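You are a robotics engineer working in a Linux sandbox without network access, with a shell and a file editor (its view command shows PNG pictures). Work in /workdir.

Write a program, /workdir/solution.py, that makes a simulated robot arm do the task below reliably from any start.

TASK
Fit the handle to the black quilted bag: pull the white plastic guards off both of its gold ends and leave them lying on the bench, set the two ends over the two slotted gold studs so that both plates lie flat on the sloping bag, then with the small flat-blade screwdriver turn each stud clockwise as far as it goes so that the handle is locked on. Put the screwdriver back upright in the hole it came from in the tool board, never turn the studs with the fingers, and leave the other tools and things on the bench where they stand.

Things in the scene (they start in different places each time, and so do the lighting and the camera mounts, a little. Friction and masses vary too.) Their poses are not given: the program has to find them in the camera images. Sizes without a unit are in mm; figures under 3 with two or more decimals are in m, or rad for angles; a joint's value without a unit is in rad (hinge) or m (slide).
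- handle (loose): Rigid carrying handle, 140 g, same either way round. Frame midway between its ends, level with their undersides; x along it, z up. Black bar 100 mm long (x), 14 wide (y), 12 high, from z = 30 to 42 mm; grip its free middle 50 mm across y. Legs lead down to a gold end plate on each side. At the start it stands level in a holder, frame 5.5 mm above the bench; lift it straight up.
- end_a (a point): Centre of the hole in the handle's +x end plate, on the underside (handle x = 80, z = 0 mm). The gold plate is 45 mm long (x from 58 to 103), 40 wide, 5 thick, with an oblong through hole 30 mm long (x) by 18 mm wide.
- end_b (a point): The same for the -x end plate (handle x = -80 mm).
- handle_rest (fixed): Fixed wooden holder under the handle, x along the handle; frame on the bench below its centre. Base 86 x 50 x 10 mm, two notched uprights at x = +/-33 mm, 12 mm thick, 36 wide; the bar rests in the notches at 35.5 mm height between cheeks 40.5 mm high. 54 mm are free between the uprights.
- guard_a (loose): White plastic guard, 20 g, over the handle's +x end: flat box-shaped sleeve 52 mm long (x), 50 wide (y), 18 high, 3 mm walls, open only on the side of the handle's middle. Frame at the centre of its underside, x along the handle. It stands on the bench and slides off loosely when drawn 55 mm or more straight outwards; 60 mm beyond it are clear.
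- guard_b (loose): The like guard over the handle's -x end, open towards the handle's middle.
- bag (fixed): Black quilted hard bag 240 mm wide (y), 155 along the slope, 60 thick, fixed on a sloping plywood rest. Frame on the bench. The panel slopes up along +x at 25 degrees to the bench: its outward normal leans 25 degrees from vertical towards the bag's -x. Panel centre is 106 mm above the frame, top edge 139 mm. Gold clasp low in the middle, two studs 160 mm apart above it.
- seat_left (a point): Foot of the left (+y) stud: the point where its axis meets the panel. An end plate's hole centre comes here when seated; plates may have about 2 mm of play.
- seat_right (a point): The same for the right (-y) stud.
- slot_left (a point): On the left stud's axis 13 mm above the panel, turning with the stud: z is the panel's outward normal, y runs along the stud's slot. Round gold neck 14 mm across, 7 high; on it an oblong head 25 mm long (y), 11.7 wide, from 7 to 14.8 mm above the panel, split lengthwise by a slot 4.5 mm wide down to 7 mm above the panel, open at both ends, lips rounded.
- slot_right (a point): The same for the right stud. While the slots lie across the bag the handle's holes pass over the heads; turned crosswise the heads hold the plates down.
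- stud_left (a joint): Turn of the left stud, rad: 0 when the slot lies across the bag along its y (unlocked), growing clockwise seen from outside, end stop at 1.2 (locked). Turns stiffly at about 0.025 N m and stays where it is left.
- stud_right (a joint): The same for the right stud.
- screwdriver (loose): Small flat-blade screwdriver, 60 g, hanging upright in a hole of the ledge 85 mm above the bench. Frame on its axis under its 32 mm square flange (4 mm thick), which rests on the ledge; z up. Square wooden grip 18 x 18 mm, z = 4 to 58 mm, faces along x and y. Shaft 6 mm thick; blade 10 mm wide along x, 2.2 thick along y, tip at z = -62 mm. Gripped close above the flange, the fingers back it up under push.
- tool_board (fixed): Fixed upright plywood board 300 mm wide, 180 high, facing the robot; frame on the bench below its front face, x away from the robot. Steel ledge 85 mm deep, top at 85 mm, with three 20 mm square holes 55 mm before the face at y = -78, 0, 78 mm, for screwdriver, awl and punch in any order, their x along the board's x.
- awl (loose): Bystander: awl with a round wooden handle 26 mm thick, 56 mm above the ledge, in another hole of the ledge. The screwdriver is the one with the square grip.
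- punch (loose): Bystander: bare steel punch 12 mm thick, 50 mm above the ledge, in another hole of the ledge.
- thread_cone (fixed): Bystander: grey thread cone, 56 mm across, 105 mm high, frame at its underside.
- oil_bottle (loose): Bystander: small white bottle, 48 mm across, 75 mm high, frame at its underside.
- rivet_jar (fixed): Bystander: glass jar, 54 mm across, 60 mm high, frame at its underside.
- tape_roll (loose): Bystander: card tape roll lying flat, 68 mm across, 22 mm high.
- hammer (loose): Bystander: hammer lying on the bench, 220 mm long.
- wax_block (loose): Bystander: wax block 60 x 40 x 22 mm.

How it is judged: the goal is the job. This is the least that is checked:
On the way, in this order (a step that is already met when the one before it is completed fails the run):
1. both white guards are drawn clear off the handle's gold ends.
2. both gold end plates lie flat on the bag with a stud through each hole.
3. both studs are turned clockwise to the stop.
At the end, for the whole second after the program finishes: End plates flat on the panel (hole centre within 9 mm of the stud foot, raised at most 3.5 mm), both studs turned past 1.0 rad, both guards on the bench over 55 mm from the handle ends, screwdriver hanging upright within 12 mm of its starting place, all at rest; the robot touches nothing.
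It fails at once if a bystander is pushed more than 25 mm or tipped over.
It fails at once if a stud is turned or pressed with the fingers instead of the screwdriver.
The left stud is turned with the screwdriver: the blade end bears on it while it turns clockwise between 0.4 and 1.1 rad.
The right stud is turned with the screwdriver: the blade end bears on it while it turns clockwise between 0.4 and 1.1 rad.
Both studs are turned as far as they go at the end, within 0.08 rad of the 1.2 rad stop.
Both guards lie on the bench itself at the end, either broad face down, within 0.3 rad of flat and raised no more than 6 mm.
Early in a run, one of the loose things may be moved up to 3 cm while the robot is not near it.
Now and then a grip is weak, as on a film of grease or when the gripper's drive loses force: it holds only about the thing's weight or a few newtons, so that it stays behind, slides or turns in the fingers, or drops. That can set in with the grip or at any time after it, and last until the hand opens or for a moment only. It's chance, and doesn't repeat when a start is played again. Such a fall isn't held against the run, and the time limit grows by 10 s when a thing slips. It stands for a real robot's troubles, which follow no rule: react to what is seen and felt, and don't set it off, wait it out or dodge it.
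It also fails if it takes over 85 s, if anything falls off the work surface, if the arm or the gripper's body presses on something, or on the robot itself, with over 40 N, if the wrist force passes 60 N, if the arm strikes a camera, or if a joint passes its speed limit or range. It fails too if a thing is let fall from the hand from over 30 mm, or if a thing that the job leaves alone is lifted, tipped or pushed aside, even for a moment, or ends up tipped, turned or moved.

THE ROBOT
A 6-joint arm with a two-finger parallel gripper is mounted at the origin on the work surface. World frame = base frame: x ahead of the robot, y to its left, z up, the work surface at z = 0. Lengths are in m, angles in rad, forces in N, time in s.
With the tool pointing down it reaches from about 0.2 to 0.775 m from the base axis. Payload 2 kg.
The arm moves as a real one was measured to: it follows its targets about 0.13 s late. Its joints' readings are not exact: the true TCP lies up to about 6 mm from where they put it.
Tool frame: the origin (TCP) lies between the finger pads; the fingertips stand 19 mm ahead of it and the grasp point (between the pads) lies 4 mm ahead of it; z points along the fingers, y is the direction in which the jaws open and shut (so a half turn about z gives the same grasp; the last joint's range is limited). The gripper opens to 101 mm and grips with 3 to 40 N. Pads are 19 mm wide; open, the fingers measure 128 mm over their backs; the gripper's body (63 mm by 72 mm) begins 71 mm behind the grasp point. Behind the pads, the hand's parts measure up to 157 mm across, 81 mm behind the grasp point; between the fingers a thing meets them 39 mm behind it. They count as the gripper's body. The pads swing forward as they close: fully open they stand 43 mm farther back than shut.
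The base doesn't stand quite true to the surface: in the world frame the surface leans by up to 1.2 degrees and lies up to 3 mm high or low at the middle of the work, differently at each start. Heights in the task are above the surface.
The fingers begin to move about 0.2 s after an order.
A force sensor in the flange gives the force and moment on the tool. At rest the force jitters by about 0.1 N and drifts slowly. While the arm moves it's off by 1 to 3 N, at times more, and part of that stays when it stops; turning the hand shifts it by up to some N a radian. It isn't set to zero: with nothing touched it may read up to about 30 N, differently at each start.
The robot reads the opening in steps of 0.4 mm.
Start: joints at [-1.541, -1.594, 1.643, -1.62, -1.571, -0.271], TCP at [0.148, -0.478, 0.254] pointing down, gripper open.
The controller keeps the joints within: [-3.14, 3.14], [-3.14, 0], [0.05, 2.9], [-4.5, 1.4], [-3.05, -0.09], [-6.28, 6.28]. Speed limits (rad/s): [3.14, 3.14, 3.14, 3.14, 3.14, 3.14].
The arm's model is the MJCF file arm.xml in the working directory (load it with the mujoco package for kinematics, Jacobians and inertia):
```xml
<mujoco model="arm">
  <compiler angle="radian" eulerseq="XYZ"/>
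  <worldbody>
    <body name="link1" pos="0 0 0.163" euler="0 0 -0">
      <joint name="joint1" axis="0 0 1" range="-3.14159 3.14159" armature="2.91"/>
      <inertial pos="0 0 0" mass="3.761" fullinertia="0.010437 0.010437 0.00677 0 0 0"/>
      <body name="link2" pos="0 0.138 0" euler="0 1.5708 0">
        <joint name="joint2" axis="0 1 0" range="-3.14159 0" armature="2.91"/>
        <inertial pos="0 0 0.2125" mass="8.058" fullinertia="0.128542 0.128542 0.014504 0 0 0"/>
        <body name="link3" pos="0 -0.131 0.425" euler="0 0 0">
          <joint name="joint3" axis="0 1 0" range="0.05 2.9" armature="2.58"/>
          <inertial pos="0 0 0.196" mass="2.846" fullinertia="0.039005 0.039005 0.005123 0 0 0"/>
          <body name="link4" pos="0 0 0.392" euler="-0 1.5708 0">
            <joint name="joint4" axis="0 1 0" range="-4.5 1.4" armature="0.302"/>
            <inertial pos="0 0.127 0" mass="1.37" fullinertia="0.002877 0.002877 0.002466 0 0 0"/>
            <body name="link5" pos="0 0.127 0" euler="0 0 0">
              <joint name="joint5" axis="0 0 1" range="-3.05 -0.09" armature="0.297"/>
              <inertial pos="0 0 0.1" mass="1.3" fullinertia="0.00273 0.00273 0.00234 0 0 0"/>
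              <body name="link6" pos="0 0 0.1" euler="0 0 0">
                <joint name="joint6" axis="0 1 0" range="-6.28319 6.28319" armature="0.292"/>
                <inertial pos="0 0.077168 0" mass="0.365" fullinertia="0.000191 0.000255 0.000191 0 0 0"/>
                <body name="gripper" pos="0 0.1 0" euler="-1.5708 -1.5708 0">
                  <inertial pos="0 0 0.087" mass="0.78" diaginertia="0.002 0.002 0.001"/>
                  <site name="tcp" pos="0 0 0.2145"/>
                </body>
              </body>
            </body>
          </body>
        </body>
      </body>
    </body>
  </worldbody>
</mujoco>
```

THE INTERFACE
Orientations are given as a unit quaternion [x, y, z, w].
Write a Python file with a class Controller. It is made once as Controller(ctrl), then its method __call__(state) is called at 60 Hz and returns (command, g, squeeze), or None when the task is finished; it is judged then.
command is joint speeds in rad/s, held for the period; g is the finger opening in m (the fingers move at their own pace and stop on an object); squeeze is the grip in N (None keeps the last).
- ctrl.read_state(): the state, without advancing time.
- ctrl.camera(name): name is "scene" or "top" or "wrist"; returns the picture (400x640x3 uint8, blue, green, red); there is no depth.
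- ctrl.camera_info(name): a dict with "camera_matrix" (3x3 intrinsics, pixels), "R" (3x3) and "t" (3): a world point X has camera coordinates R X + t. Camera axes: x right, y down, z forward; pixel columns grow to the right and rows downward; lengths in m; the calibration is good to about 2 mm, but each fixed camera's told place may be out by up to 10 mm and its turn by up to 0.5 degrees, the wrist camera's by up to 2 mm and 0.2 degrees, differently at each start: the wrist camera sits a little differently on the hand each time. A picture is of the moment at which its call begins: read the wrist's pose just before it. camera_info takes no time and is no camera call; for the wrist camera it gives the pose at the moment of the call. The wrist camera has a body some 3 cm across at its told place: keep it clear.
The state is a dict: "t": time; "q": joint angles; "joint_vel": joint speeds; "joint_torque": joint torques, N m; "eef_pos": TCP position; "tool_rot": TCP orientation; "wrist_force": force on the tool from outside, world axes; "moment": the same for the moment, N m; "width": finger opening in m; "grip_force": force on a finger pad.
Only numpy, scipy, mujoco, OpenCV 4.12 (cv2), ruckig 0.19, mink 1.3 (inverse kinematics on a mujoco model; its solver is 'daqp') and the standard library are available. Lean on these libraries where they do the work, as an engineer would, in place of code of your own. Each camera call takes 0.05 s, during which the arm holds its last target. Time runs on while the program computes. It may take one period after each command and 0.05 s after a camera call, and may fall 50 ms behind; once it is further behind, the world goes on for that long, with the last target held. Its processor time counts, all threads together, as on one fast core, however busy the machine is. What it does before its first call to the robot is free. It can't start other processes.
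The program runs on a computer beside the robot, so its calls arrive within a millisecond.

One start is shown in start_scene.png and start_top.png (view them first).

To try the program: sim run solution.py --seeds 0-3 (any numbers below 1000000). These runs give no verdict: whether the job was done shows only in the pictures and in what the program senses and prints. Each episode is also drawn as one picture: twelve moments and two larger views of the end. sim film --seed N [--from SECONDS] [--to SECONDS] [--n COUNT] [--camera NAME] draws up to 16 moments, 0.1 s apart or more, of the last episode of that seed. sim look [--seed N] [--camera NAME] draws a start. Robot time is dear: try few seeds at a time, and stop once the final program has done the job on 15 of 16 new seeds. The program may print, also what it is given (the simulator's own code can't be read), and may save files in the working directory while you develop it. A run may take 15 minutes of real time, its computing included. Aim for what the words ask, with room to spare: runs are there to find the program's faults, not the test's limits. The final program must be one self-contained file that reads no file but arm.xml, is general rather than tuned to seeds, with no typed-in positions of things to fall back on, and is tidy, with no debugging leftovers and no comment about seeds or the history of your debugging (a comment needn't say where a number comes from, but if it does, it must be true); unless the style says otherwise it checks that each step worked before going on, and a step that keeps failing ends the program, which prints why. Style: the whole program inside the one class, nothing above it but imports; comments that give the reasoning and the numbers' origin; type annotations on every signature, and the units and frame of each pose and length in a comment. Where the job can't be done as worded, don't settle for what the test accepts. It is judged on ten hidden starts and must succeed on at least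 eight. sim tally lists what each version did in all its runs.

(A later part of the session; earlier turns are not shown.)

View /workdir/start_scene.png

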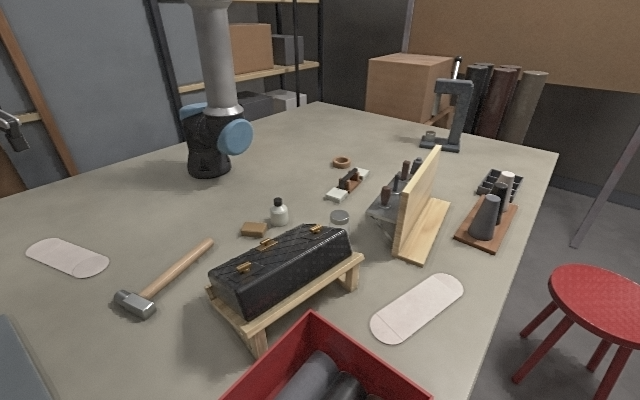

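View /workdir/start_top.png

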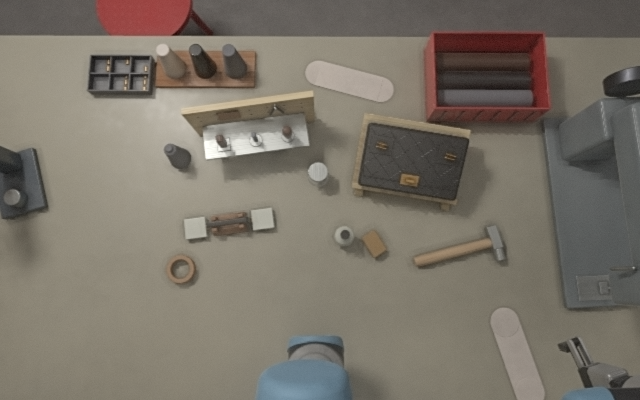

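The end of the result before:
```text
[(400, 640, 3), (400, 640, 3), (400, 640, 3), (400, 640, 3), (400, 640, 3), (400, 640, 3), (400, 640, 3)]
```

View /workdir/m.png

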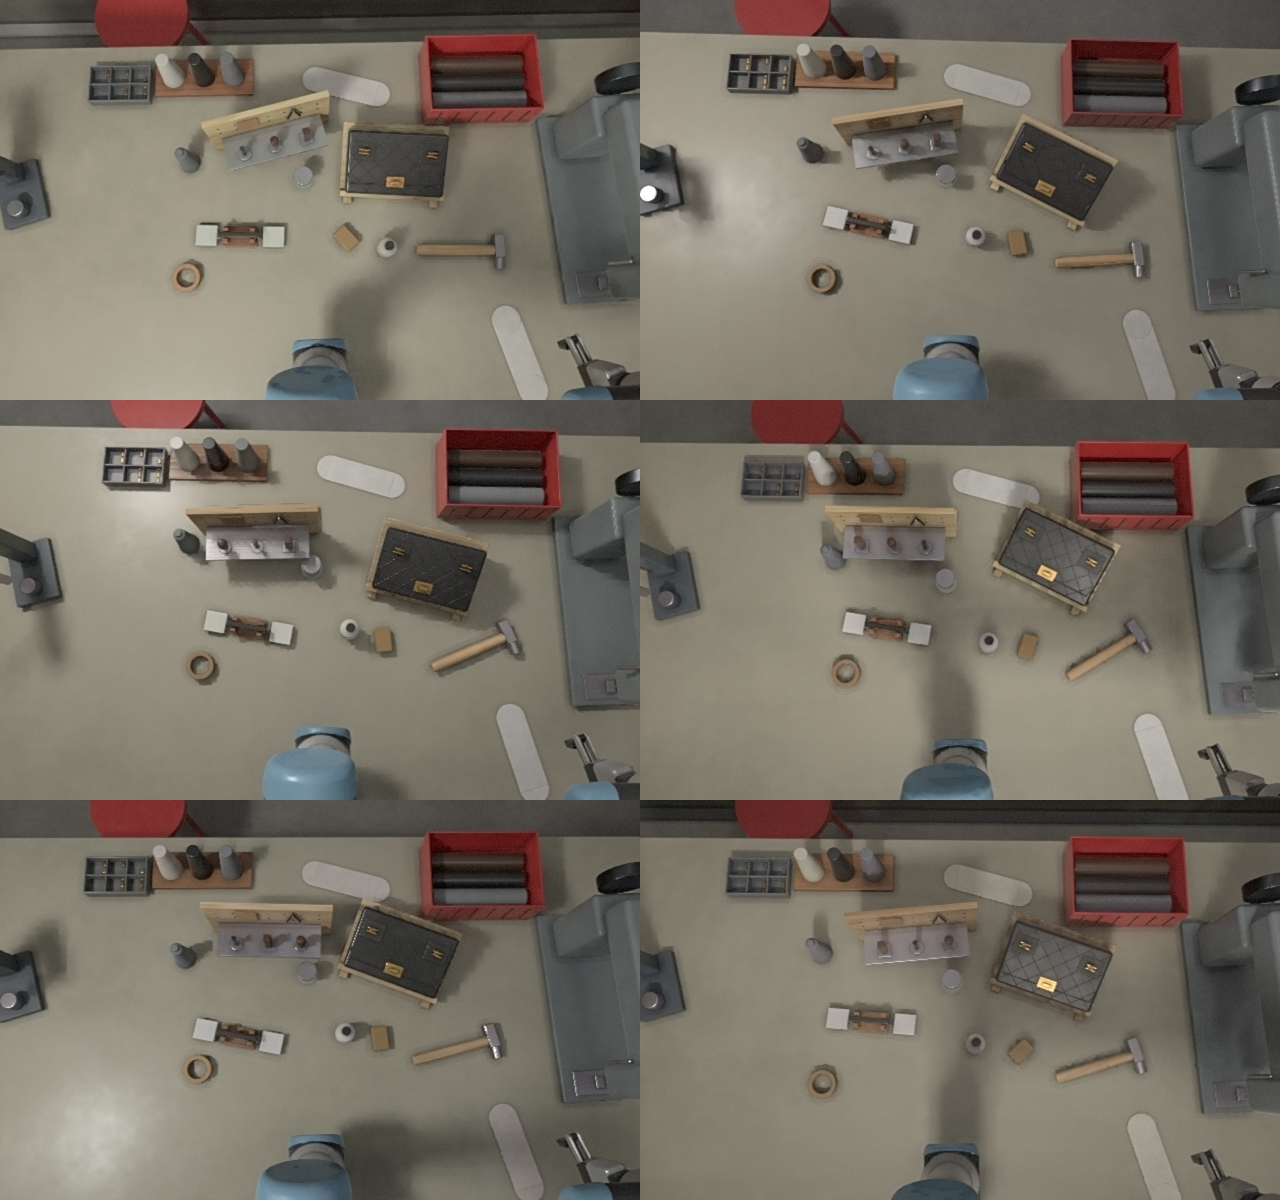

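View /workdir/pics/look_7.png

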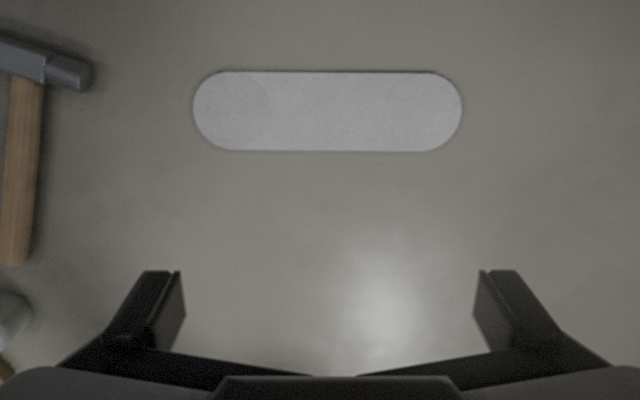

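```bash
cd /workdir; mkdir -p d; cat > probe.py <<'E'
import numpy as np, cv2, pickle, time, os
from scipy.spatial.transform import Rotation as Rot
class Controller:
    def __init__(s,c):
        s.c=c; np.set_printoptions(precision=4,suppress=True)
        st=c.read_state(); print(st); print(os.getcwd())
        for n in ('top','scene','wrist'):
            i=c.camera_info(n); print(n,i,-np.array(i['R']).T@np.array(i['t']))
        R=Rot.from_quat(st['tool_rot']).as_matrix(); print(R)
        print('cam in tool',R.T@np.array(i['R']).T, R.T@(-np.array(i['R']).T@np.array(i['t'])-st['eef_pos']))
        s.k=0
    def __call__(s,st):
        s.k+=1
        if s.k%6==0: print(round(st['t'],3),st['width'],st['grip_force'],st['q'][0]+1.541,st['joint_vel'][0],st['wrist_force'],st['moment'])
        if s.k>170: return None
        v=np.zeros(6)
        if 10<s.k<50: v[0]=.2
        return v,0.0 if s.k<100 else 0.1,20
E
sim run probe.py --seeds 0
```

```text
seed 0: ran (4.13 s)
  peaks (forces smoothed over 0.04 s; joint_speed as a share of its limit): {'wrist_N': 0.71, 'joint_speed': 0.06}
  printed:
    {'t': 0.0, 'q': array([-1.5413, -1.5939,  1.6434, -1.6203, -1.5708, -0.2714]), 'joint_vel': array([ 0.0007, -0.0006, -0.002 , -0.0002, -0.0017,  0.0001]), 'joint_torque': array([ -0.1476, -20.8154, -22.5334,  -2.4371,  -0.0091,   0.01  ]), 'eef_pos': array([ 0.1481, -0.4775,  0.254 ]), 'tool_rot': array([ 0.8051, -0.5932, -0.    , -0.    ]), 'wrist_force': array([  4.715 ,   8.875 , -14.8537]), 'moment': array([ 0.2973, -0.0199,  0.0833]), 'grip_force': 0.0, 'width': 0.10073700000000001}
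    /workdir
    top {'camera_matrix': array([[491.9437,   0.    , 320.7391],
           [  0.    , 491.9437, 193.4247],
           [  0.    ,   0.    ,   1.    ]]), 'R': array([[-0.0101, -0.9999, -0.0097],
           [-0.9836,  0.0117, -0.18  ],
           [ 0.1801,  0.0077, -0.9836]]), 't': array([-0.0072,  0.5387,  1.1499])} [ 0.3227 -0.0223  1.228 ]
    scene {'camera_matrix': array([[300.7466,   0.    , 320.2079],
           [  0.    , 300.7466, 197.5701],
           [  0.    ,   0.    ,   1.    ]]), 'R': array([[ 0.7813,  0.6241,  0.0083],
           [ 0.3286, -0.3999, -0.8556],
           [-0.5306,  0.6713, -0.5175]]), 't': array([-0.4029, -0.0823,  1.1213])} [ 0.9368 -0.5342  0.5133]
    wrist {'camera_matrix': array([[447.1576,   0.    , 316.1968],
           [  0.    , 447.1576, 199.7685],
           [  0.    ,   0.    ,   1.    ]]), 'R': array([[-0.955 , -0.2966, -0.0009],
           [-0.2723,  0.8755,  0.3992],
           [-0.1176,  0.3815, -0.9169]]), 't': array([0.0062, 0.3788, 0.6104])} [ 0.1809 -0.5627  0.4084]
    [[ 0.2963 -0.9551 -0.    ]
     [-0.9551 -0.2963  0.    ]
     [-0.     -0.     -1.    ]]
    cam in tool [[ 0.0003 -0.9169 -0.3992]
     [ 1.      0.0007 -0.0007]
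     [ 0.0009 -0.3992  0.9169]] [ 0.091  -0.0061 -0.1544]
    0.083 0.10073700000000001 0.0 -0.000292000000000181 0.0007655262180556474 [  4.5518   8.5725 -14.766 ] [ 0.2935 -0.0197  0.0838]
    0.183 0.10073700000000001 0.0 -0.000280000000000058 -0.0004822562728037747 [  4.835    9.0448 -14.8637] [ 0.2953 -0.0158  0.0801]
    0.283 0.095823 0.0 0.0042079999999999895 0.11245818131758636 [  4.0701   7.5416 -14.921 ] [0.2407 0.0929 0.0837]
    0.383 0.08669700000000001 0.0 0.01944799999999991 0.17930160520263938 [  3.2542   8.9144 -14.3295] [0.2862 0.0246 0.0753]
    0.483 0.074061 0.0 0.03844399999999992 0.19844287910483785 [  4.2034   8.6254 -15.3117] [0.2931 0.0225 0.0885]
    0.583 0.058968000000000007 0.0 0.05827999999999989 0.19780197846996875 [  2.5166   9.2594 -15.8815] [0.2945 0.0269 0.0853]
    0.683 0.041418 0.0 0.07823599999999997 0.19780265461753765 [  2.4399   9.2159 -15.0953] [0.2833 0.0229 0.0868]
    0.783 0.02808 0.0 0.09823999999999988 0.20132184105962814 [  2.3441   9.3675 -14.8672] [0.2925 0.024  0.0902]
    0.883 0.015444000000000001 0.0 0.11764399999999986 0.16015260051870697 [  3.4325   8.8816 -15.1817] [ 0.3423 -0.0877  0.0807]
    0.983 0.002808 0.0 0.12695599999999985 0.04294345465041959 [  3.4804   8.9971 -15.3154] [ 0.314  -0.0277  0.0836]
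    1.083 0.0 0.0 0.1291399999999998 0.009380926620169377 [  3.3857   9.0743 -14.9986] [0.286  0.0203 0.0743]
    1.183 -0.0 0.0 0.12963199999999997 0.0006738607308159456 [  3.4647   8.8046 -15.0983] [0.2834 0.0291 0.0668]
    1.283 -0.0 0.0 0.1296799999999998 -0.0001071978832532931 [  3.5254   8.8749 -15.02  ] [0.2829 0.0154 0.0724]
    1.383 -0.0 0.0 0.1296799999999998 -0.00017339910609394526 [  3.2392   8.8884 -14.9523] [0.2798 0.0262 0.0801]
    1.483 -0.0 0.0 0.12969199999999992 -0.0004289918221483743 [  3.1631   8.95   -14.9177] [0.2862 0.0229 0.0799]
    1.583 -0.0 0.0 0.12970399999999982 0.0010178791234065926 [  3.6163   9.1331 -14.919 ] [0.2755 0.0317 0.077 ]
    1.683 -0.0 0.0 0.12969199999999992 -0.00044812852976594834 [  3.2666   9.2714 -15.0152] [0.2858 0.0236 0.0755]
    1.783 -0.0 0.0 0.12971599999999994 0.0012638696135269562 [  2.8918   8.9656 -15.1869] [0.2842 0.0294 0.0778]
    1.883 0.0031590000000000003 0.0 0.12973999999999997 0.001067340934242333 [  3.5636   8.9612 -14.914 ] [0.288 0.029 0.081]
    1.983 0.015444000000000001 0.0 0.12971599999999994 -0.002007979873849041 [  3.4759   8.8033 -15.0559] [0.2925 0.0251 0.0779]
    2.083 0.028431 0.0 0.12971599999999994 0.0009420725330183048 [  3.3709   8.7628 -14.7258] [0.3027 0.0221 0.0737]
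    2.183 0.041067 0.0 0.12971599999999994 0.00012275679417121936 [  3.2571   9.2591 -14.6745] [0.292  0.0273 0.0813]
    2.283 0.053703 0.0 0.12973999999999997 0.0004955596020744118 [  3.2513   8.8171 -14.8254] [0.2968 0.0344 0.0692]
    2.383 0.06633900000000001 0.0 0.1296799999999998 -0.0009032965593594402 [  3.4528   9.1127 -14.8473] [0.299  0.0306 0.0846]
    2.483 0.078975 0.0 0.12971599999999994 -0.0004469812935487232 [  3.3071   8.9713 -14.7119] [0.2974 0.0224 0.0881]
    2.583 0.09020700000000001 0.0 0.12970399999999982 -0.0010256712717017515 [  3.6465   9.1241 -15.1383] [0.2824 0.0232 0.0773]
    2.683 0.09828 0.0 0.1296799999999998 -3.3643367476819254e-05 [  3.3804   8.8603 -15.0711] [0.2743 0.0336 0.0828]
    2.783 0.10003500000000001 0.0 0.12971599999999994 0.0006996094501018429 [  3.7615   9.0144 -15.4908] [0.2797 0.0261 0.0779]
seed 0 drawn, picture: /workdir/pics/film_1_0.png
1 run
```

```bash
cd /workdir; python -c "
import cv2,numpy as np
im=[cv2.imread(f'pics/look_{i}.png') for i in (1,2,4,6)]
im=[cv2.resize(i[80:300,160:490],None,fx=3,fy=3,interpolation=cv2.INTER_CUBIC) for i in im]
cv2.imwrite('m.png',np.vstack([np.hstack(im[i:i+2]) for i in (0,2)]))"
```

View /workdir/m.png

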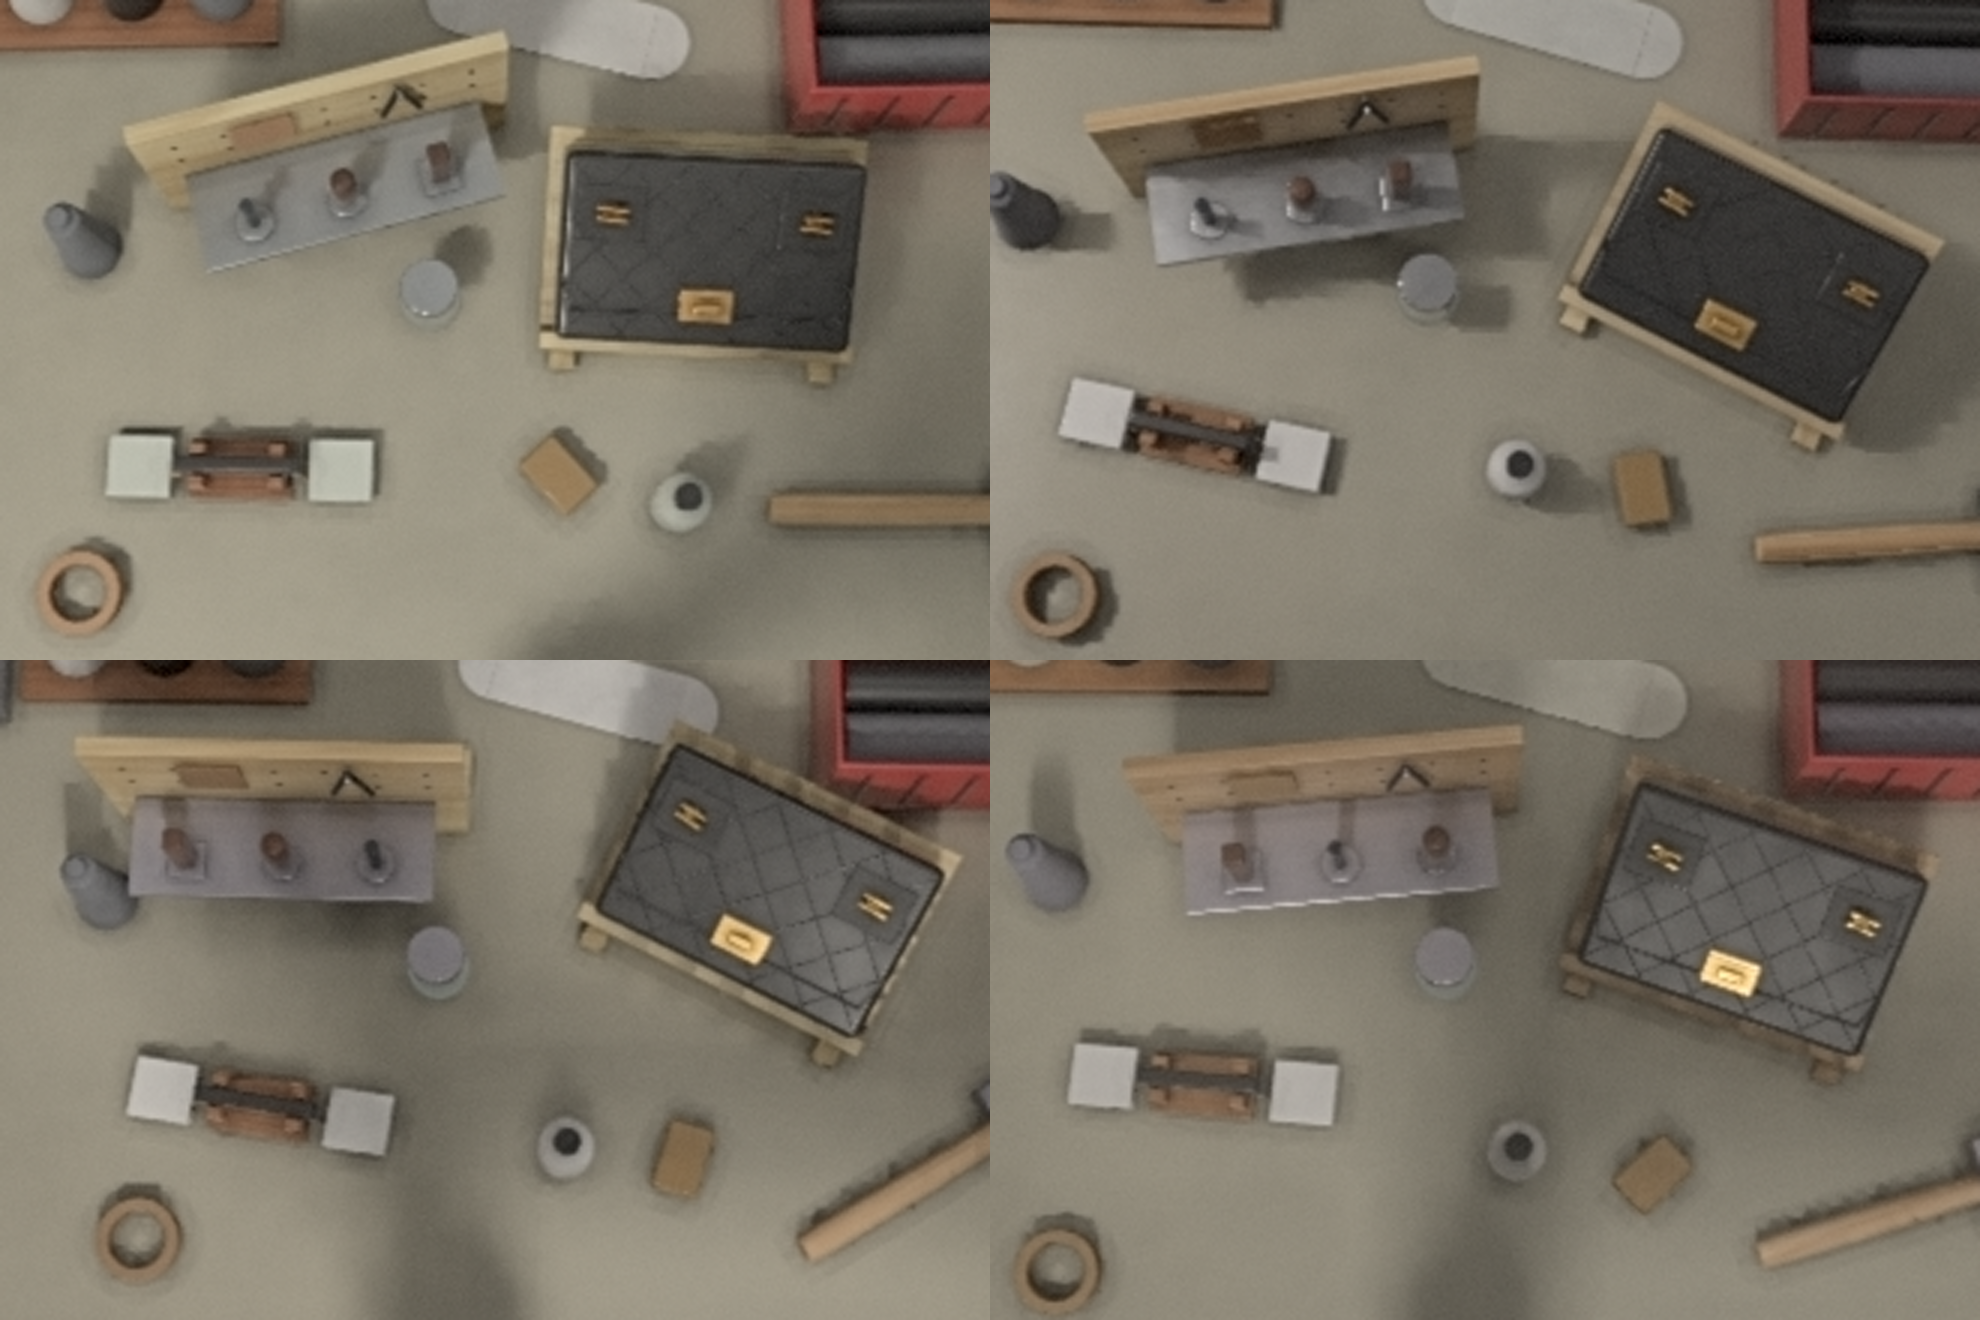

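```bash
cd /workdir; mkdir -p tops; time (for s in $(seq 0 39); do p=$(sim look --seed $s --camera top | awk '{print $2}'); mv $p tops/$s.png; done); python -c "
import cv2,numpy as np
im=[cv2.imread(f'tops/{i}.png')[70:310,150:500] for i in range(10,40)]
cv2.imwrite('m.png',np.vstack([np.hstack(im[i:i+5]) for i in range(0,30,5)]))"
```

View /workdir/m.png

```text

real	4m17.541s
user	0m5.033s
sys	0m2.322s
```

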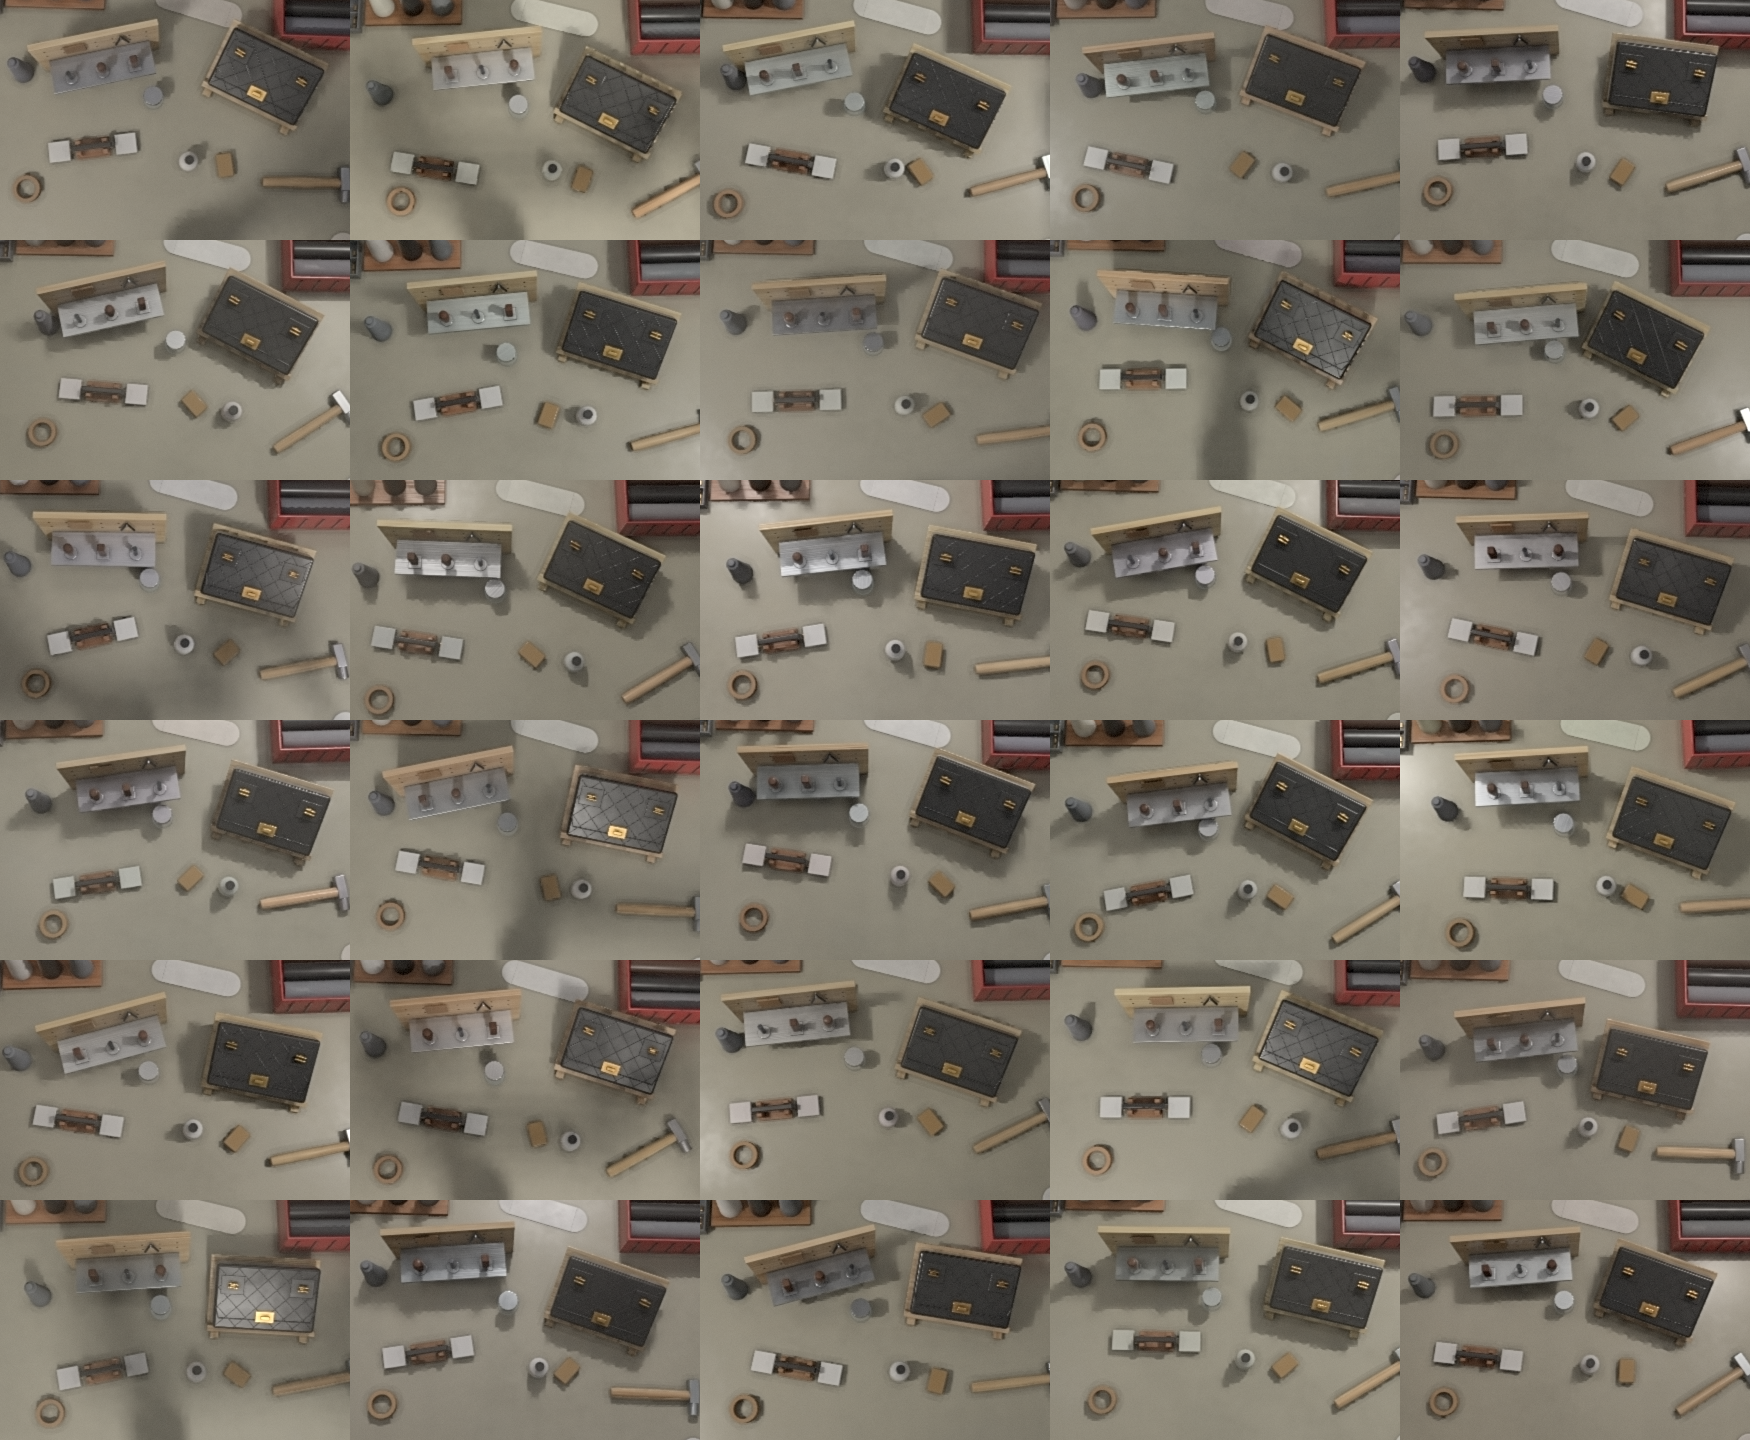

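```bash
cd /workdir; python -c "
import cv2,numpy as np
rows=[]
for i in (11,17,26,35,37,13):
    im=cv2.imread(f'tops/{i}.png').astype(np.float32)
    L=np.log(cv2.GaussianBlur(im,(0,0),0.7)+8)
    L-=np.median(L[150:330,100:540].reshape(-1,3),0)
    y=L[...,2]-L[...,0]; r=L[...,2]-L[...,1]
    f=lambda a:cv2.cvtColor(np.clip(a,0,255).astype(np.uint8),cv2.COLOR_GRAY2BGR)
    rows.append(np.hstack([x[70:310,150:500] for x in (im.astype(np.uint8),f(128+y*300),f(128+r*400),f(128+L.mean(2)*150))]))
cv2.imwrite('m.png',np.vstack(rows))"
```

View /workdir/m.png

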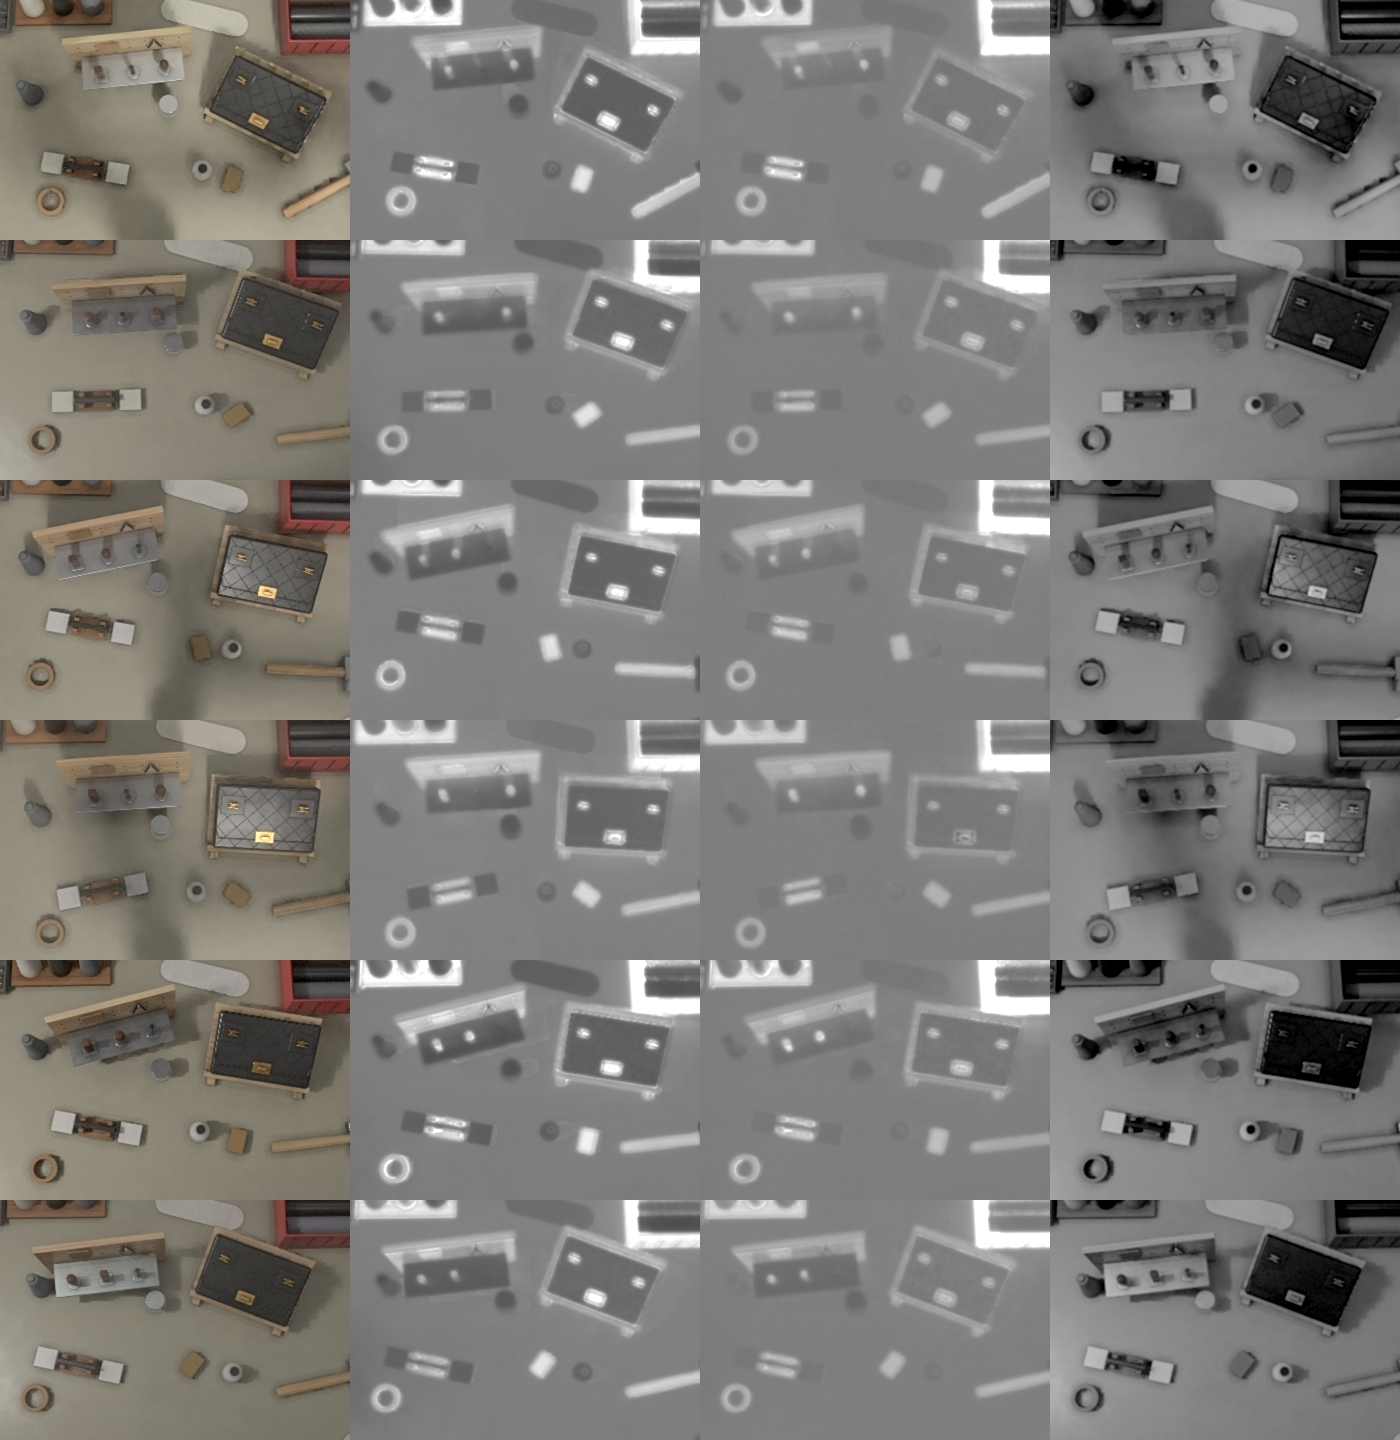

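```bash
cd /workdir; cat > base.py <<'E'
import numpy as np, cv2, mujoco, mink, pickle, time
from ruckig import InputParameter, Ruckig, Trajectory
from scipy.spatial.transform import Rotation as Rot
def warmth(img):
    f=np.log(cv2.GaussianBlur(img.astype(np.float32),(0,0),0.7)+8)
    return f[...,2]-f[...,0]
def search(w,K,R,t,z,patches,half,yaws,res=0.004):
    # patches: (x,y,lx,ly,val)
    nx,ny=int(half[0]/res),int(half[1]/res)
    gx,gy=np.meshgrid(np.arange(-nx,nx+1)*res,np.arange(-ny,ny+1)*res)
    T=np.zeros(gx.shape,np.float32)
    for x,y,lx,ly,v in patches:
        a=np.clip((lx/2-abs(gx-x))/res+.5,0,1)*np.clip((ly/2-abs(gy-y))/res+.5,0,1)
        T+=a*(v-T)
    best=(-1,)
    n=int(0.55/res)
    for yaw in yaws:
        c,s=np.cos(yaw),np.sin(yaw)
        A=np.array([[c*res,-s*res,0.45-n*res*(c-s)],[s*res,c*res,-n*res*(s+c)],[0,0,z],[0,0,1]])
        H=K@np.c_[R,t]@A
        o=cv2.warpPerspective(w,H,(2*n,2*n),flags=cv2.INTER_LINEAR|cv2.WARP_INVERSE_MAP)
        m=cv2.matchTemplate(o,T,cv2.TM_SQDIFF)
        v,_,loc,_=cv2.minMaxLoc(m); v=1-v/(T*T).sum()
        if v>best[0]: best=(v,(A@[loc[0]+nx,loc[1]+ny,1])[:3],yaw)
    return best
def coarse(img,K,R,t):
    w=warmth(img); w=np.clip((w-np.median(w[100:330,100:540]))/0.16,-1,1)
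    bag=search(w,K,R,t,0.106,[(0,0,.165,.262,1),(0,0,.14,.24,-1),(.025,.08,.014,.025,1),(.025,-.08,.014,.025,1),(-.04,0,.028,.044,1)],(.085,.135),np.radians(np.arange(-60,61,4)))
    board=search(w,K,R,t,0.085,[(.02,0,.04,.3,1),(-.0425,0,.085,.24,-1)],(.11,.15),np.radians(np.arange(-60,61,4)))
    han=search(w,K,R,t,0.018,[(0,0,.086,.05,1),(0,0,.11,.014,-.5),(.081,0,.052,.05,-1),(-.081,0,.052,.05,-1)],(.12,.04),np.radians(np.arange(0,180,4)))
    return bag,board,han
if __name__=='__main__':
    K=np.array([[491.9,0,320.7],[0,491.9,193.4],[0,0,1]]);R=np.array([[-0.0101,-0.9999,-0.0097],[-0.9836,0.0117,-0.18],[0.1801,0.0077,-0.9836]]);t=np.array([-0.0072,0.5387,1.1499])
    cv2.setNumThreads(1)
    for i in range(40):
        t0=time.time();r=coarse(cv2.imread(f'tops/{i}.png'),K,R,t)
        print(i,*['%.2f (%.3f %.3f) %4.0f |'%(v,p[0],p[1],np.degrees(y)) for v,p,y in r],round(time.time()-t0,2))
E
python base.py
```

```text
0 0.53 (0.609 -0.238)  -28 | 0.46 (0.682 0.101)    8 | 0.58 (0.478 0.232)   96 | 1.14
1 0.59 (0.601 -0.195)   -4 | 0.53 (0.698 0.108)   16 | 0.67 (0.441 0.188)   88 | 1.14
2 0.58 (0.575 -0.234)  -28 | 0.51 (0.690 0.131)    8 | 0.64 (0.471 0.217)   76 | 1.27
3 0.59 (0.582 -0.267)  -16 | 0.62 (0.702 0.140)    0 | 0.69 (0.463 0.168)   80 | 1.22
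4 0.57 (0.612 -0.240)  -28 | 0.32 (0.177 0.058)   40 | 0.67 (0.460 0.173)   80 | 1.17
5 0.58 (0.623 -0.203)  -20 | 0.46 (0.706 0.108)    0 | 0.71 (0.440 0.192)   76 | 1.08
6 0.53 (0.587 -0.233)  -20 | 0.43 (0.696 0.097)    4 | 0.66 (0.480 0.210)   84 | 1.11
7 0.52 (0.600 -0.224)  -24 | 0.55 (0.692 0.071)   -4 | 0.67 (0.457 0.202)   96 | 1.0
8 0.63 (0.582 -0.188)  -12 | 0.51 (0.722 0.096)    0 | 0.54 (0.483 0.202)   84 | 0.85
9 0.60 (0.623 -0.234)   -8 | 0.60 (0.681 0.154)   16 | 0.60 (0.460 0.217)  100 | 0.83
10 0.54 (0.635 -0.239)  -28 | 0.68 (0.715 0.159)   12 | 0.71 (0.487 0.181)   96 | 1.14
11 0.60 (0.571 -0.241)  -28 | 0.41 (0.709 0.081)    8 | 0.56 (0.437 0.201)   80 | 0.94
12 0.53 (0.579 -0.193)  -24 | 0.59 (0.708 0.169)   12 | 0.68 (0.454 0.186)   80 | 0.88
13 0.43 (0.630 -0.206)  -20 | 0.65 (0.696 0.148)    8 | 0.75 (0.446 0.215)   76 | 0.83
14 0.47 (0.632 -0.232)   -8 | 0.68 (0.719 0.163)    4 | 0.68 (0.491 0.210)   92 | 0.99
15 0.38 (0.146 0.012)    0 | 0.60 (0.706 0.140)   12 | 0.71 (0.478 0.154)   84 | 0.98
16 0.56 (0.594 -0.248)  -20 | 0.54 (0.700 0.090)    4 | 0.63 (0.449 0.146)  100 | 1.44
17 0.47 (0.620 -0.270)  -20 | 0.51 (0.696 0.101)    4 | 0.67 (0.456 0.172)   92 | 1.31
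18 0.58 (0.605 -0.228)  -28 | 0.47 (0.703 0.119)   -4 | 0.61 (0.508 0.182)   88 | 1.41
19 0.52 (0.585 -0.189)  -28 | 0.65 (0.676 0.100)    4 | 0.62 (0.442 0.220)   92 | 1.39
20 0.58 (0.592 -0.216)  -16 | 0.55 (0.710 0.148)    0 | 0.70 (0.467 0.182)  100 | 0.97
21 0.46 (0.608 -0.206)  -28 | 0.69 (0.685 0.156)   -4 | 0.75 (0.452 0.243)   80 | 0.93
22 0.55 (0.594 -0.264)  -12 | 0.69 (0.700 0.092)    8 | 0.64 (0.457 0.212)  100 | 1.01
23 0.47 (0.620 -0.226)  -28 | 0.69 (0.700 0.131)   12 | 0.59 (0.491 0.212)   80 | 0.94
24 0.59 (0.576 -0.257)  -16 | 0.54 (0.706 0.096)    0 | 0.68 (0.466 0.181)   76 | 0.97
25 0.38 (0.600 -0.255)  -20 | 0.60 (0.707 0.097)    8 | 0.67 (0.452 0.169)   96 | 0.96
26 0.59 (0.597 -0.252)  -12 | 0.55 (0.696 0.150)   12 | 0.72 (0.487 0.188)   80 | 0.94
27 0.49 (0.624 -0.257)  -24 | 0.52 (0.730 0.136)    0 | 0.50 (0.509 0.197)   80 | 1.0
28 0.44 (0.600 -0.220)  -28 | 0.54 (0.667 0.091)    8 | 0.64 (0.425 0.166)  100 | 0.74
29 0.57 (0.572 -0.249)  -20 | 0.58 (0.716 0.099)    4 | 0.69 (0.435 0.145)   88 | 0.72
30 0.55 (0.577 -0.231)  -12 | 0.60 (0.671 0.143)   16 | 0.66 (0.456 0.218)   80 | 0.84
31 0.61 (0.605 -0.240)  -20 | 0.35 (0.185 0.079)   36 | 0.74 (0.462 0.181)   80 | 0.78
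32 0.59 (0.600 -0.220)  -20 | 0.53 (0.724 0.176)    8 | 0.64 (0.486 0.229)   96 | 0.73
33 0.56 (0.609 -0.242)  -24 | 0.43 (0.718 0.072)    0 | 0.68 (0.488 0.175)   88 | 0.76
34 0.42 (0.146 0.008)    0 | 0.57 (0.682 0.101)    8 | 0.67 (0.464 0.211)   96 | 0.73
35 0.57 (0.586 -0.238)   -4 | 0.31 (0.696 0.089)    4 | 0.69 (0.430 0.159)  100 | 0.75
36 0.42 (0.579 -0.217)  -20 | 0.53 (0.728 0.152)    4 | 0.66 (0.479 0.220)   96 | 0.71
37 0.61 (0.608 -0.238)  -12 | 0.52 (0.686 0.122)   16 | 0.66 (0.436 0.173)   80 | 0.66
38 0.39 (0.612 -0.263)  -16 | 0.48 (0.722 0.112)    0 | 0.52 (0.503 0.150)   88 | 0.69
39 0.48 (0.601 -0.217)  -20 | 0.57 (0.711 0.110)    4 | 0.66 (0.465 0.216)   84 | 0.65
```

```bash
cd /workdir; sed -i 's|w=warmth(img); w=np.clip((w-np.median(w\[100:330,100:540\]))/0.16,-1,1)|w=warmth(img); w=(w-np.median(w[100:330,100:540]))/0.16; w[cv2.dilate((w<-2.8).astype(np.uint8),np.ones((5,5)))>0]=0; w=np.clip(w,-1,1)|' base.py
python base.py | awk '{print $1,$2,$3,$4,$7,$8,$9}' | column -c 200
cat > tour.py <<'E'
import sys; sys.path.insert(0,'/workdir')
E
sed '/^if __name__/,$d' base.py > tour.py; cat >> tour.py <<'E'
def frame(p,yaw,slope=0):
    T=np.eye(4);T[:3,:3]=Rot.from_euler('ZY',[yaw,-slope]).as_matrix();T[:3,3]=p;return T
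def hand(F,p,head):
    T=np.eye(4);T[:3,:3]=Rot.from_euler('ZX',[head,np.pi]).as_matrix();T[:3,3]=p;return F@T
class Controller:
    def __init__(s,c):
        s.c=c; s.m=mujoco.MjModel.from_xml_path('arm.xml'); s.cfg=mink.Configuration(s.m)
        s.task=mink.FrameTask('tcp','site',1.,1.)
        s.st=c.read_state(); s.cfg.update(np.array(s.st['q'])); s.T=s.cfg.get_transform_frame_to_world('tcp','site').as_matrix()
        s.g=.1; s.gen=s.run(); s.log=[]
    def __call__(s,st):
        s.st=st; v=next(s.gen,None)
        return None if v is None else (v,s.g,20)
    def step(s,T):
        s.T=T; s.task.set_target(mink.SE3.from_matrix(T)); v=mink.solve_ik(s.cfg,[s.task],1/60,'daqp',1e-8)
        s.cfg.integrate_inplace(v,1/60); return v
    def move(s,G):
        T0=s.T.copy(); d=G[:3,3]-T0[:3,3]; r=Rot.from_matrix(G[:3,:3]@T0[:3,:3].T).as_rotvec()
        L=max(np.linalg.norm(d),.3*np.linalg.norm(r),1e-6)
        i=InputParameter(1); i.current_position=[0];i.target_position=[L];i.max_velocity=[.55];i.max_acceleration=[1.5];i.max_jerk=[10]
        tr=Trajectory(1); Ruckig(1).calculate(i,tr)
        for t in np.arange(1/60,tr.duration+1/60,1/60):
            u=tr.at_time(t)[0][0]/L; T=np.eye(4);T[:3,3]=T0[:3,3]+u*d;T[:3,:3]=Rot.from_rotvec(u*r).as_matrix()@T0[:3,:3]
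            yield s.step(T)
    def wait(s,t):
        for _ in range(int(t*60)): yield s.step(s.T)
    def snap(s,name,cam='wrist'):
        i=s.c.camera_info(cam); st=s.c.read_state(); im=s.c.camera(cam)
        s.log.append(dict(name=name,im=im,K=i['camera_matrix'],R=i['R'],t=i['t'],st=st,T=s.T.copy())); return s.log[-1]
    def look(s,name,T):
        yield from s.move(T); yield from s.wait(.35); s.snap(name)
        print(name,round(s.st['t'],2),np.round((s.st['eef_pos']-s.T[:3,3])*1e3,2),np.round(s.st['wrist_force'],1),np.round(s.st['moment'],3))
    def run(s):
        v=s.snap('top','top'); bag,board,han=coarse(v['im'],v['K'],v['R'],v['t']); print(bag,board,han)
        B=frame(bag[1],bag[2],np.radians(25)); D=frame(board[1],board[2]); H=frame(han[1],han[2])
        yield from s.look('bag0',hand(B,[.03,0.02,.12],np.pi/2))
        yield from s.look('bag1',hand(B,[.03,-.08,.10],np.pi/2))
        yield from s.look('bag2',hand(B,[.03,.08,.10],np.pi/2))
        yield from s.look('bag3',hand(B,[.03,.08,.10],0))
        yield from s.move(hand(H,[0,0,.22],0))
        yield from s.look('han0',hand(H,[.05,0,.13],0))
        yield from s.look('han1',hand(H,[-.08,0,.08],0))
        yield from s.look('han2',hand(H,[.08,0,.08],0))
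        yield from s.move(hand(H,[0,0,.22],0))
        yield from s.look('brd0',hand(D,[-.08,0,.14],np.pi))
        yield from s.look('brd1',hand(D,[-.055,.078,.10],np.pi))
        yield from s.look('brd2',hand(D,[-.055,-.078,.10],np.pi))
        yield from s.move(hand(D,[-.1,0,.14],np.pi))
        for g in (.07,.05,.02,0):
            s.g=g; yield from s.wait(.7); s.snap('g%d'%(g*1000))
        pickle.dump(dict(log=s.log,B=B,D=D,H=H),open('d/tour_%d.pkl'%(abs(v['t'][0])*1e6),'wb'))
E
sim run tour.py --seeds 26,17,11; ls d
```

```text
seed 26: ran (21.75 s, 0.17 s of it while the program computed)
  peaks (forces smoothed over 0.04 s; joint_speed as a share of its limit): {'wrist_N': 1.52, 'joint_speed': 0.61}
  printed:
    (np.float32(0.5934707), array([ 0.57973999, -0.23613457,  0.106     ]), np.float64(-0.20943951023931956)) (np.float32(0.54362714), array([0.66679956, 0.1728524 , 0.085     ]), np.float64(0.20943951023931956)) (np.float32(0.6846717), array([0.45391038, 0.20645752, 0.018     ]), np.float64(1.3962634015954636))
    bag0 2.53 [-0.03  0.   -0.06] [ 5.1 -3.1 -5. ] [0.353 0.781 0.14 ]
    bag1 3.63 [-0.02  0.01 -0.06] [ 5.2 -2.  -4.7] [0.348 0.76  0.173]
    bag2 4.87 [-0.02 -0.02 -0.04] [ 4.7 -2.7 -4.8] [0.346 0.772 0.153]
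    bag3 6.65 [-0.01  0.01 -0.03] [ 6.  -3.  -4.3] [0.167 0.423 0.161]
    han0 9.18 [-0.03 -0.03 -0.02] [ 4.  -2.5 -4.6] [0.171 0.028 0.12 ]
    han1 10.37 [-0.03  0.02 -0.04] [ 3.9 -2.7 -4.8] [0.163 0.028 0.116]
    han2 11.6 [-0.06 -0.02 -0.07] [ 4.4 -3.1 -5.3] [0.192 0.032 0.121]
    brd0 14.42 [-0.02 -0.03 -0.05] [ 4.6 -2.9 -4.8] [-0.147  0.109 -0.202]
    brd1 15.48 [-0.04 -0.03 -0.05] [ 4.6 -3.1 -4.9] [-0.145  0.111 -0.209]
    brd2 16.7 [-0.02  0.01 -0.05] [ 4.4 -2.6 -4.9] [-0.148  0.099 -0.205]
seed 17: ran (21.66 s, 0.14 s of it while the program computed)
  peaks (forces smoothed over 0.04 s; joint_speed as a share of its limit): {'wrist_N': 1.51, 'joint_speed': 0.64}
  printed:
    (np.float32(0.4882462), array([ 0.60679053, -0.23584895,  0.106     ]), np.float64(-0.3490658503988659)) (np.float32(0.5137412), array([0.6687948 , 0.13960242, 0.085     ]), np.float64(0.06981317007977318)) (np.float32(0.67098653), array([0.42675065, 0.2073149 , 0.018     ]), np.float64(1.6057029118347832))
    bag0 2.44 [-0.01 -0.03  0.04] [10.8 -3.6 -4.2] [0.513 1.282 0.122]
    bag1 3.54 [0.02 0.02 0.02] [11.8 -3.6 -3.7] [0.488 1.314 0.149]
    bag2 4.78 [-0.02 -0.01 -0.02] [11.2 -3.9 -4.1] [0.525 1.289 0.131]
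    bag3 6.56 [-0.   -0.03  0.04] [10.2 -0.5 -4.7] [0.396 0.82  0.274]
    han0 9.28 [ 0.01 -0.02  0.03] [11.7 -3.6 -3.3] [ 0.196  0.588 -0.043]
    han1 10.46 [0.03 0.01 0.05] [11.6 -3.3 -3.8] [ 0.174  0.597 -0.02 ]
    han2 11.69 [ 0.01 -0.02 -0.  ] [12.1 -4.2 -4.2] [ 0.221  0.618 -0.055]
    brd0 14.32 [ 0.01 -0.    0.02] [14.6 -1.1 -4. ] [-0.106  0.597 -0.542]
    brd1 15.39 [ 0.01 -0.02  0.01] [15.  -1.1 -3.9] [-0.063  0.616 -0.56 ]
    brd2 16.61 [0.03 0.03 0.03] [15.4 -0.9 -3.6] [-0.087  0.611 -0.557]
seed 11: ran (21.69 s, 0.16 s of it while the program computed)
  peaks (forces smoothed over 0.04 s; joint_speed as a share of its limit): {'wrist_N': 1.52, 'joint_speed': 0.67}
  printed:
    (np.float32(0.5878152), array([ 0.55898561, -0.22103877,  0.106     ]), np.float64(-0.4886921905584123)) (np.float32(0.41860014), array([0.69744923, 0.10748431, 0.085     ]), np.float64(0.13962634015954636)) (np.float32(0.53549564), array([0.42123567, 0.22846578, 0.018     ]), np.float64(1.3962634015954636))
    bag0 2.38 [-0.07 -0.04 -0.02] [-6.6  9.2 -4.9] [0.277 0.625 0.081]
    bag1 3.48 [-0.03  0.02 -0.02] [-6.6  9.8 -5.2] [0.27  0.632 0.076]
    bag2 4.71 [-0.05 -0.02 -0.03] [-6.6  9.1 -5.1] [0.279 0.624 0.085]
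    bag3 6.49 [-0.02 -0.01 -0.03] [-7.9  5.6 -4.7] [0.319 0.608 0.029]
    han0 9.16 [-0.03 -0.03 -0.01] [-5.   8.2 -4.9] [-0.067 -0.029  0.037]
    han1 10.34 [ 0.   -0.02  0.01] [-4.9  9.2 -4.7] [-0.07  -0.026  0.035]
    han2 11.57 [-0.02 -0.05 -0.03] [-4.6  8.2 -5.4] [-0.069 -0.025  0.048]
    brd0 14.36 [-0.04 -0.01  0.  ] [-9.   8.4 -4.8] [ 0.012 -0.092 -0.12 ]
    brd1 15.43 [-0.02 -0.04  0.02] [-8.7  7.8 -4.8] [ 0.005 -0.083 -0.118]
    brd2 16.64 [-0.03 -0.01 -0.03] [-8.9  8.3 -5.2] [ 0.015 -0.083 -0.13 ]
seed 11 drawn, picture: /workdir/pics/film_4_11.png
seed 17 drawn, picture: /workdir/pics/film_4_17.png
seed 26 drawn, picture: /workdir/pics/film_4_26.png
3 run
tour_12711.pkl
tour_13764.pkl
tour_1613.pkl
bash: column: command not found
```

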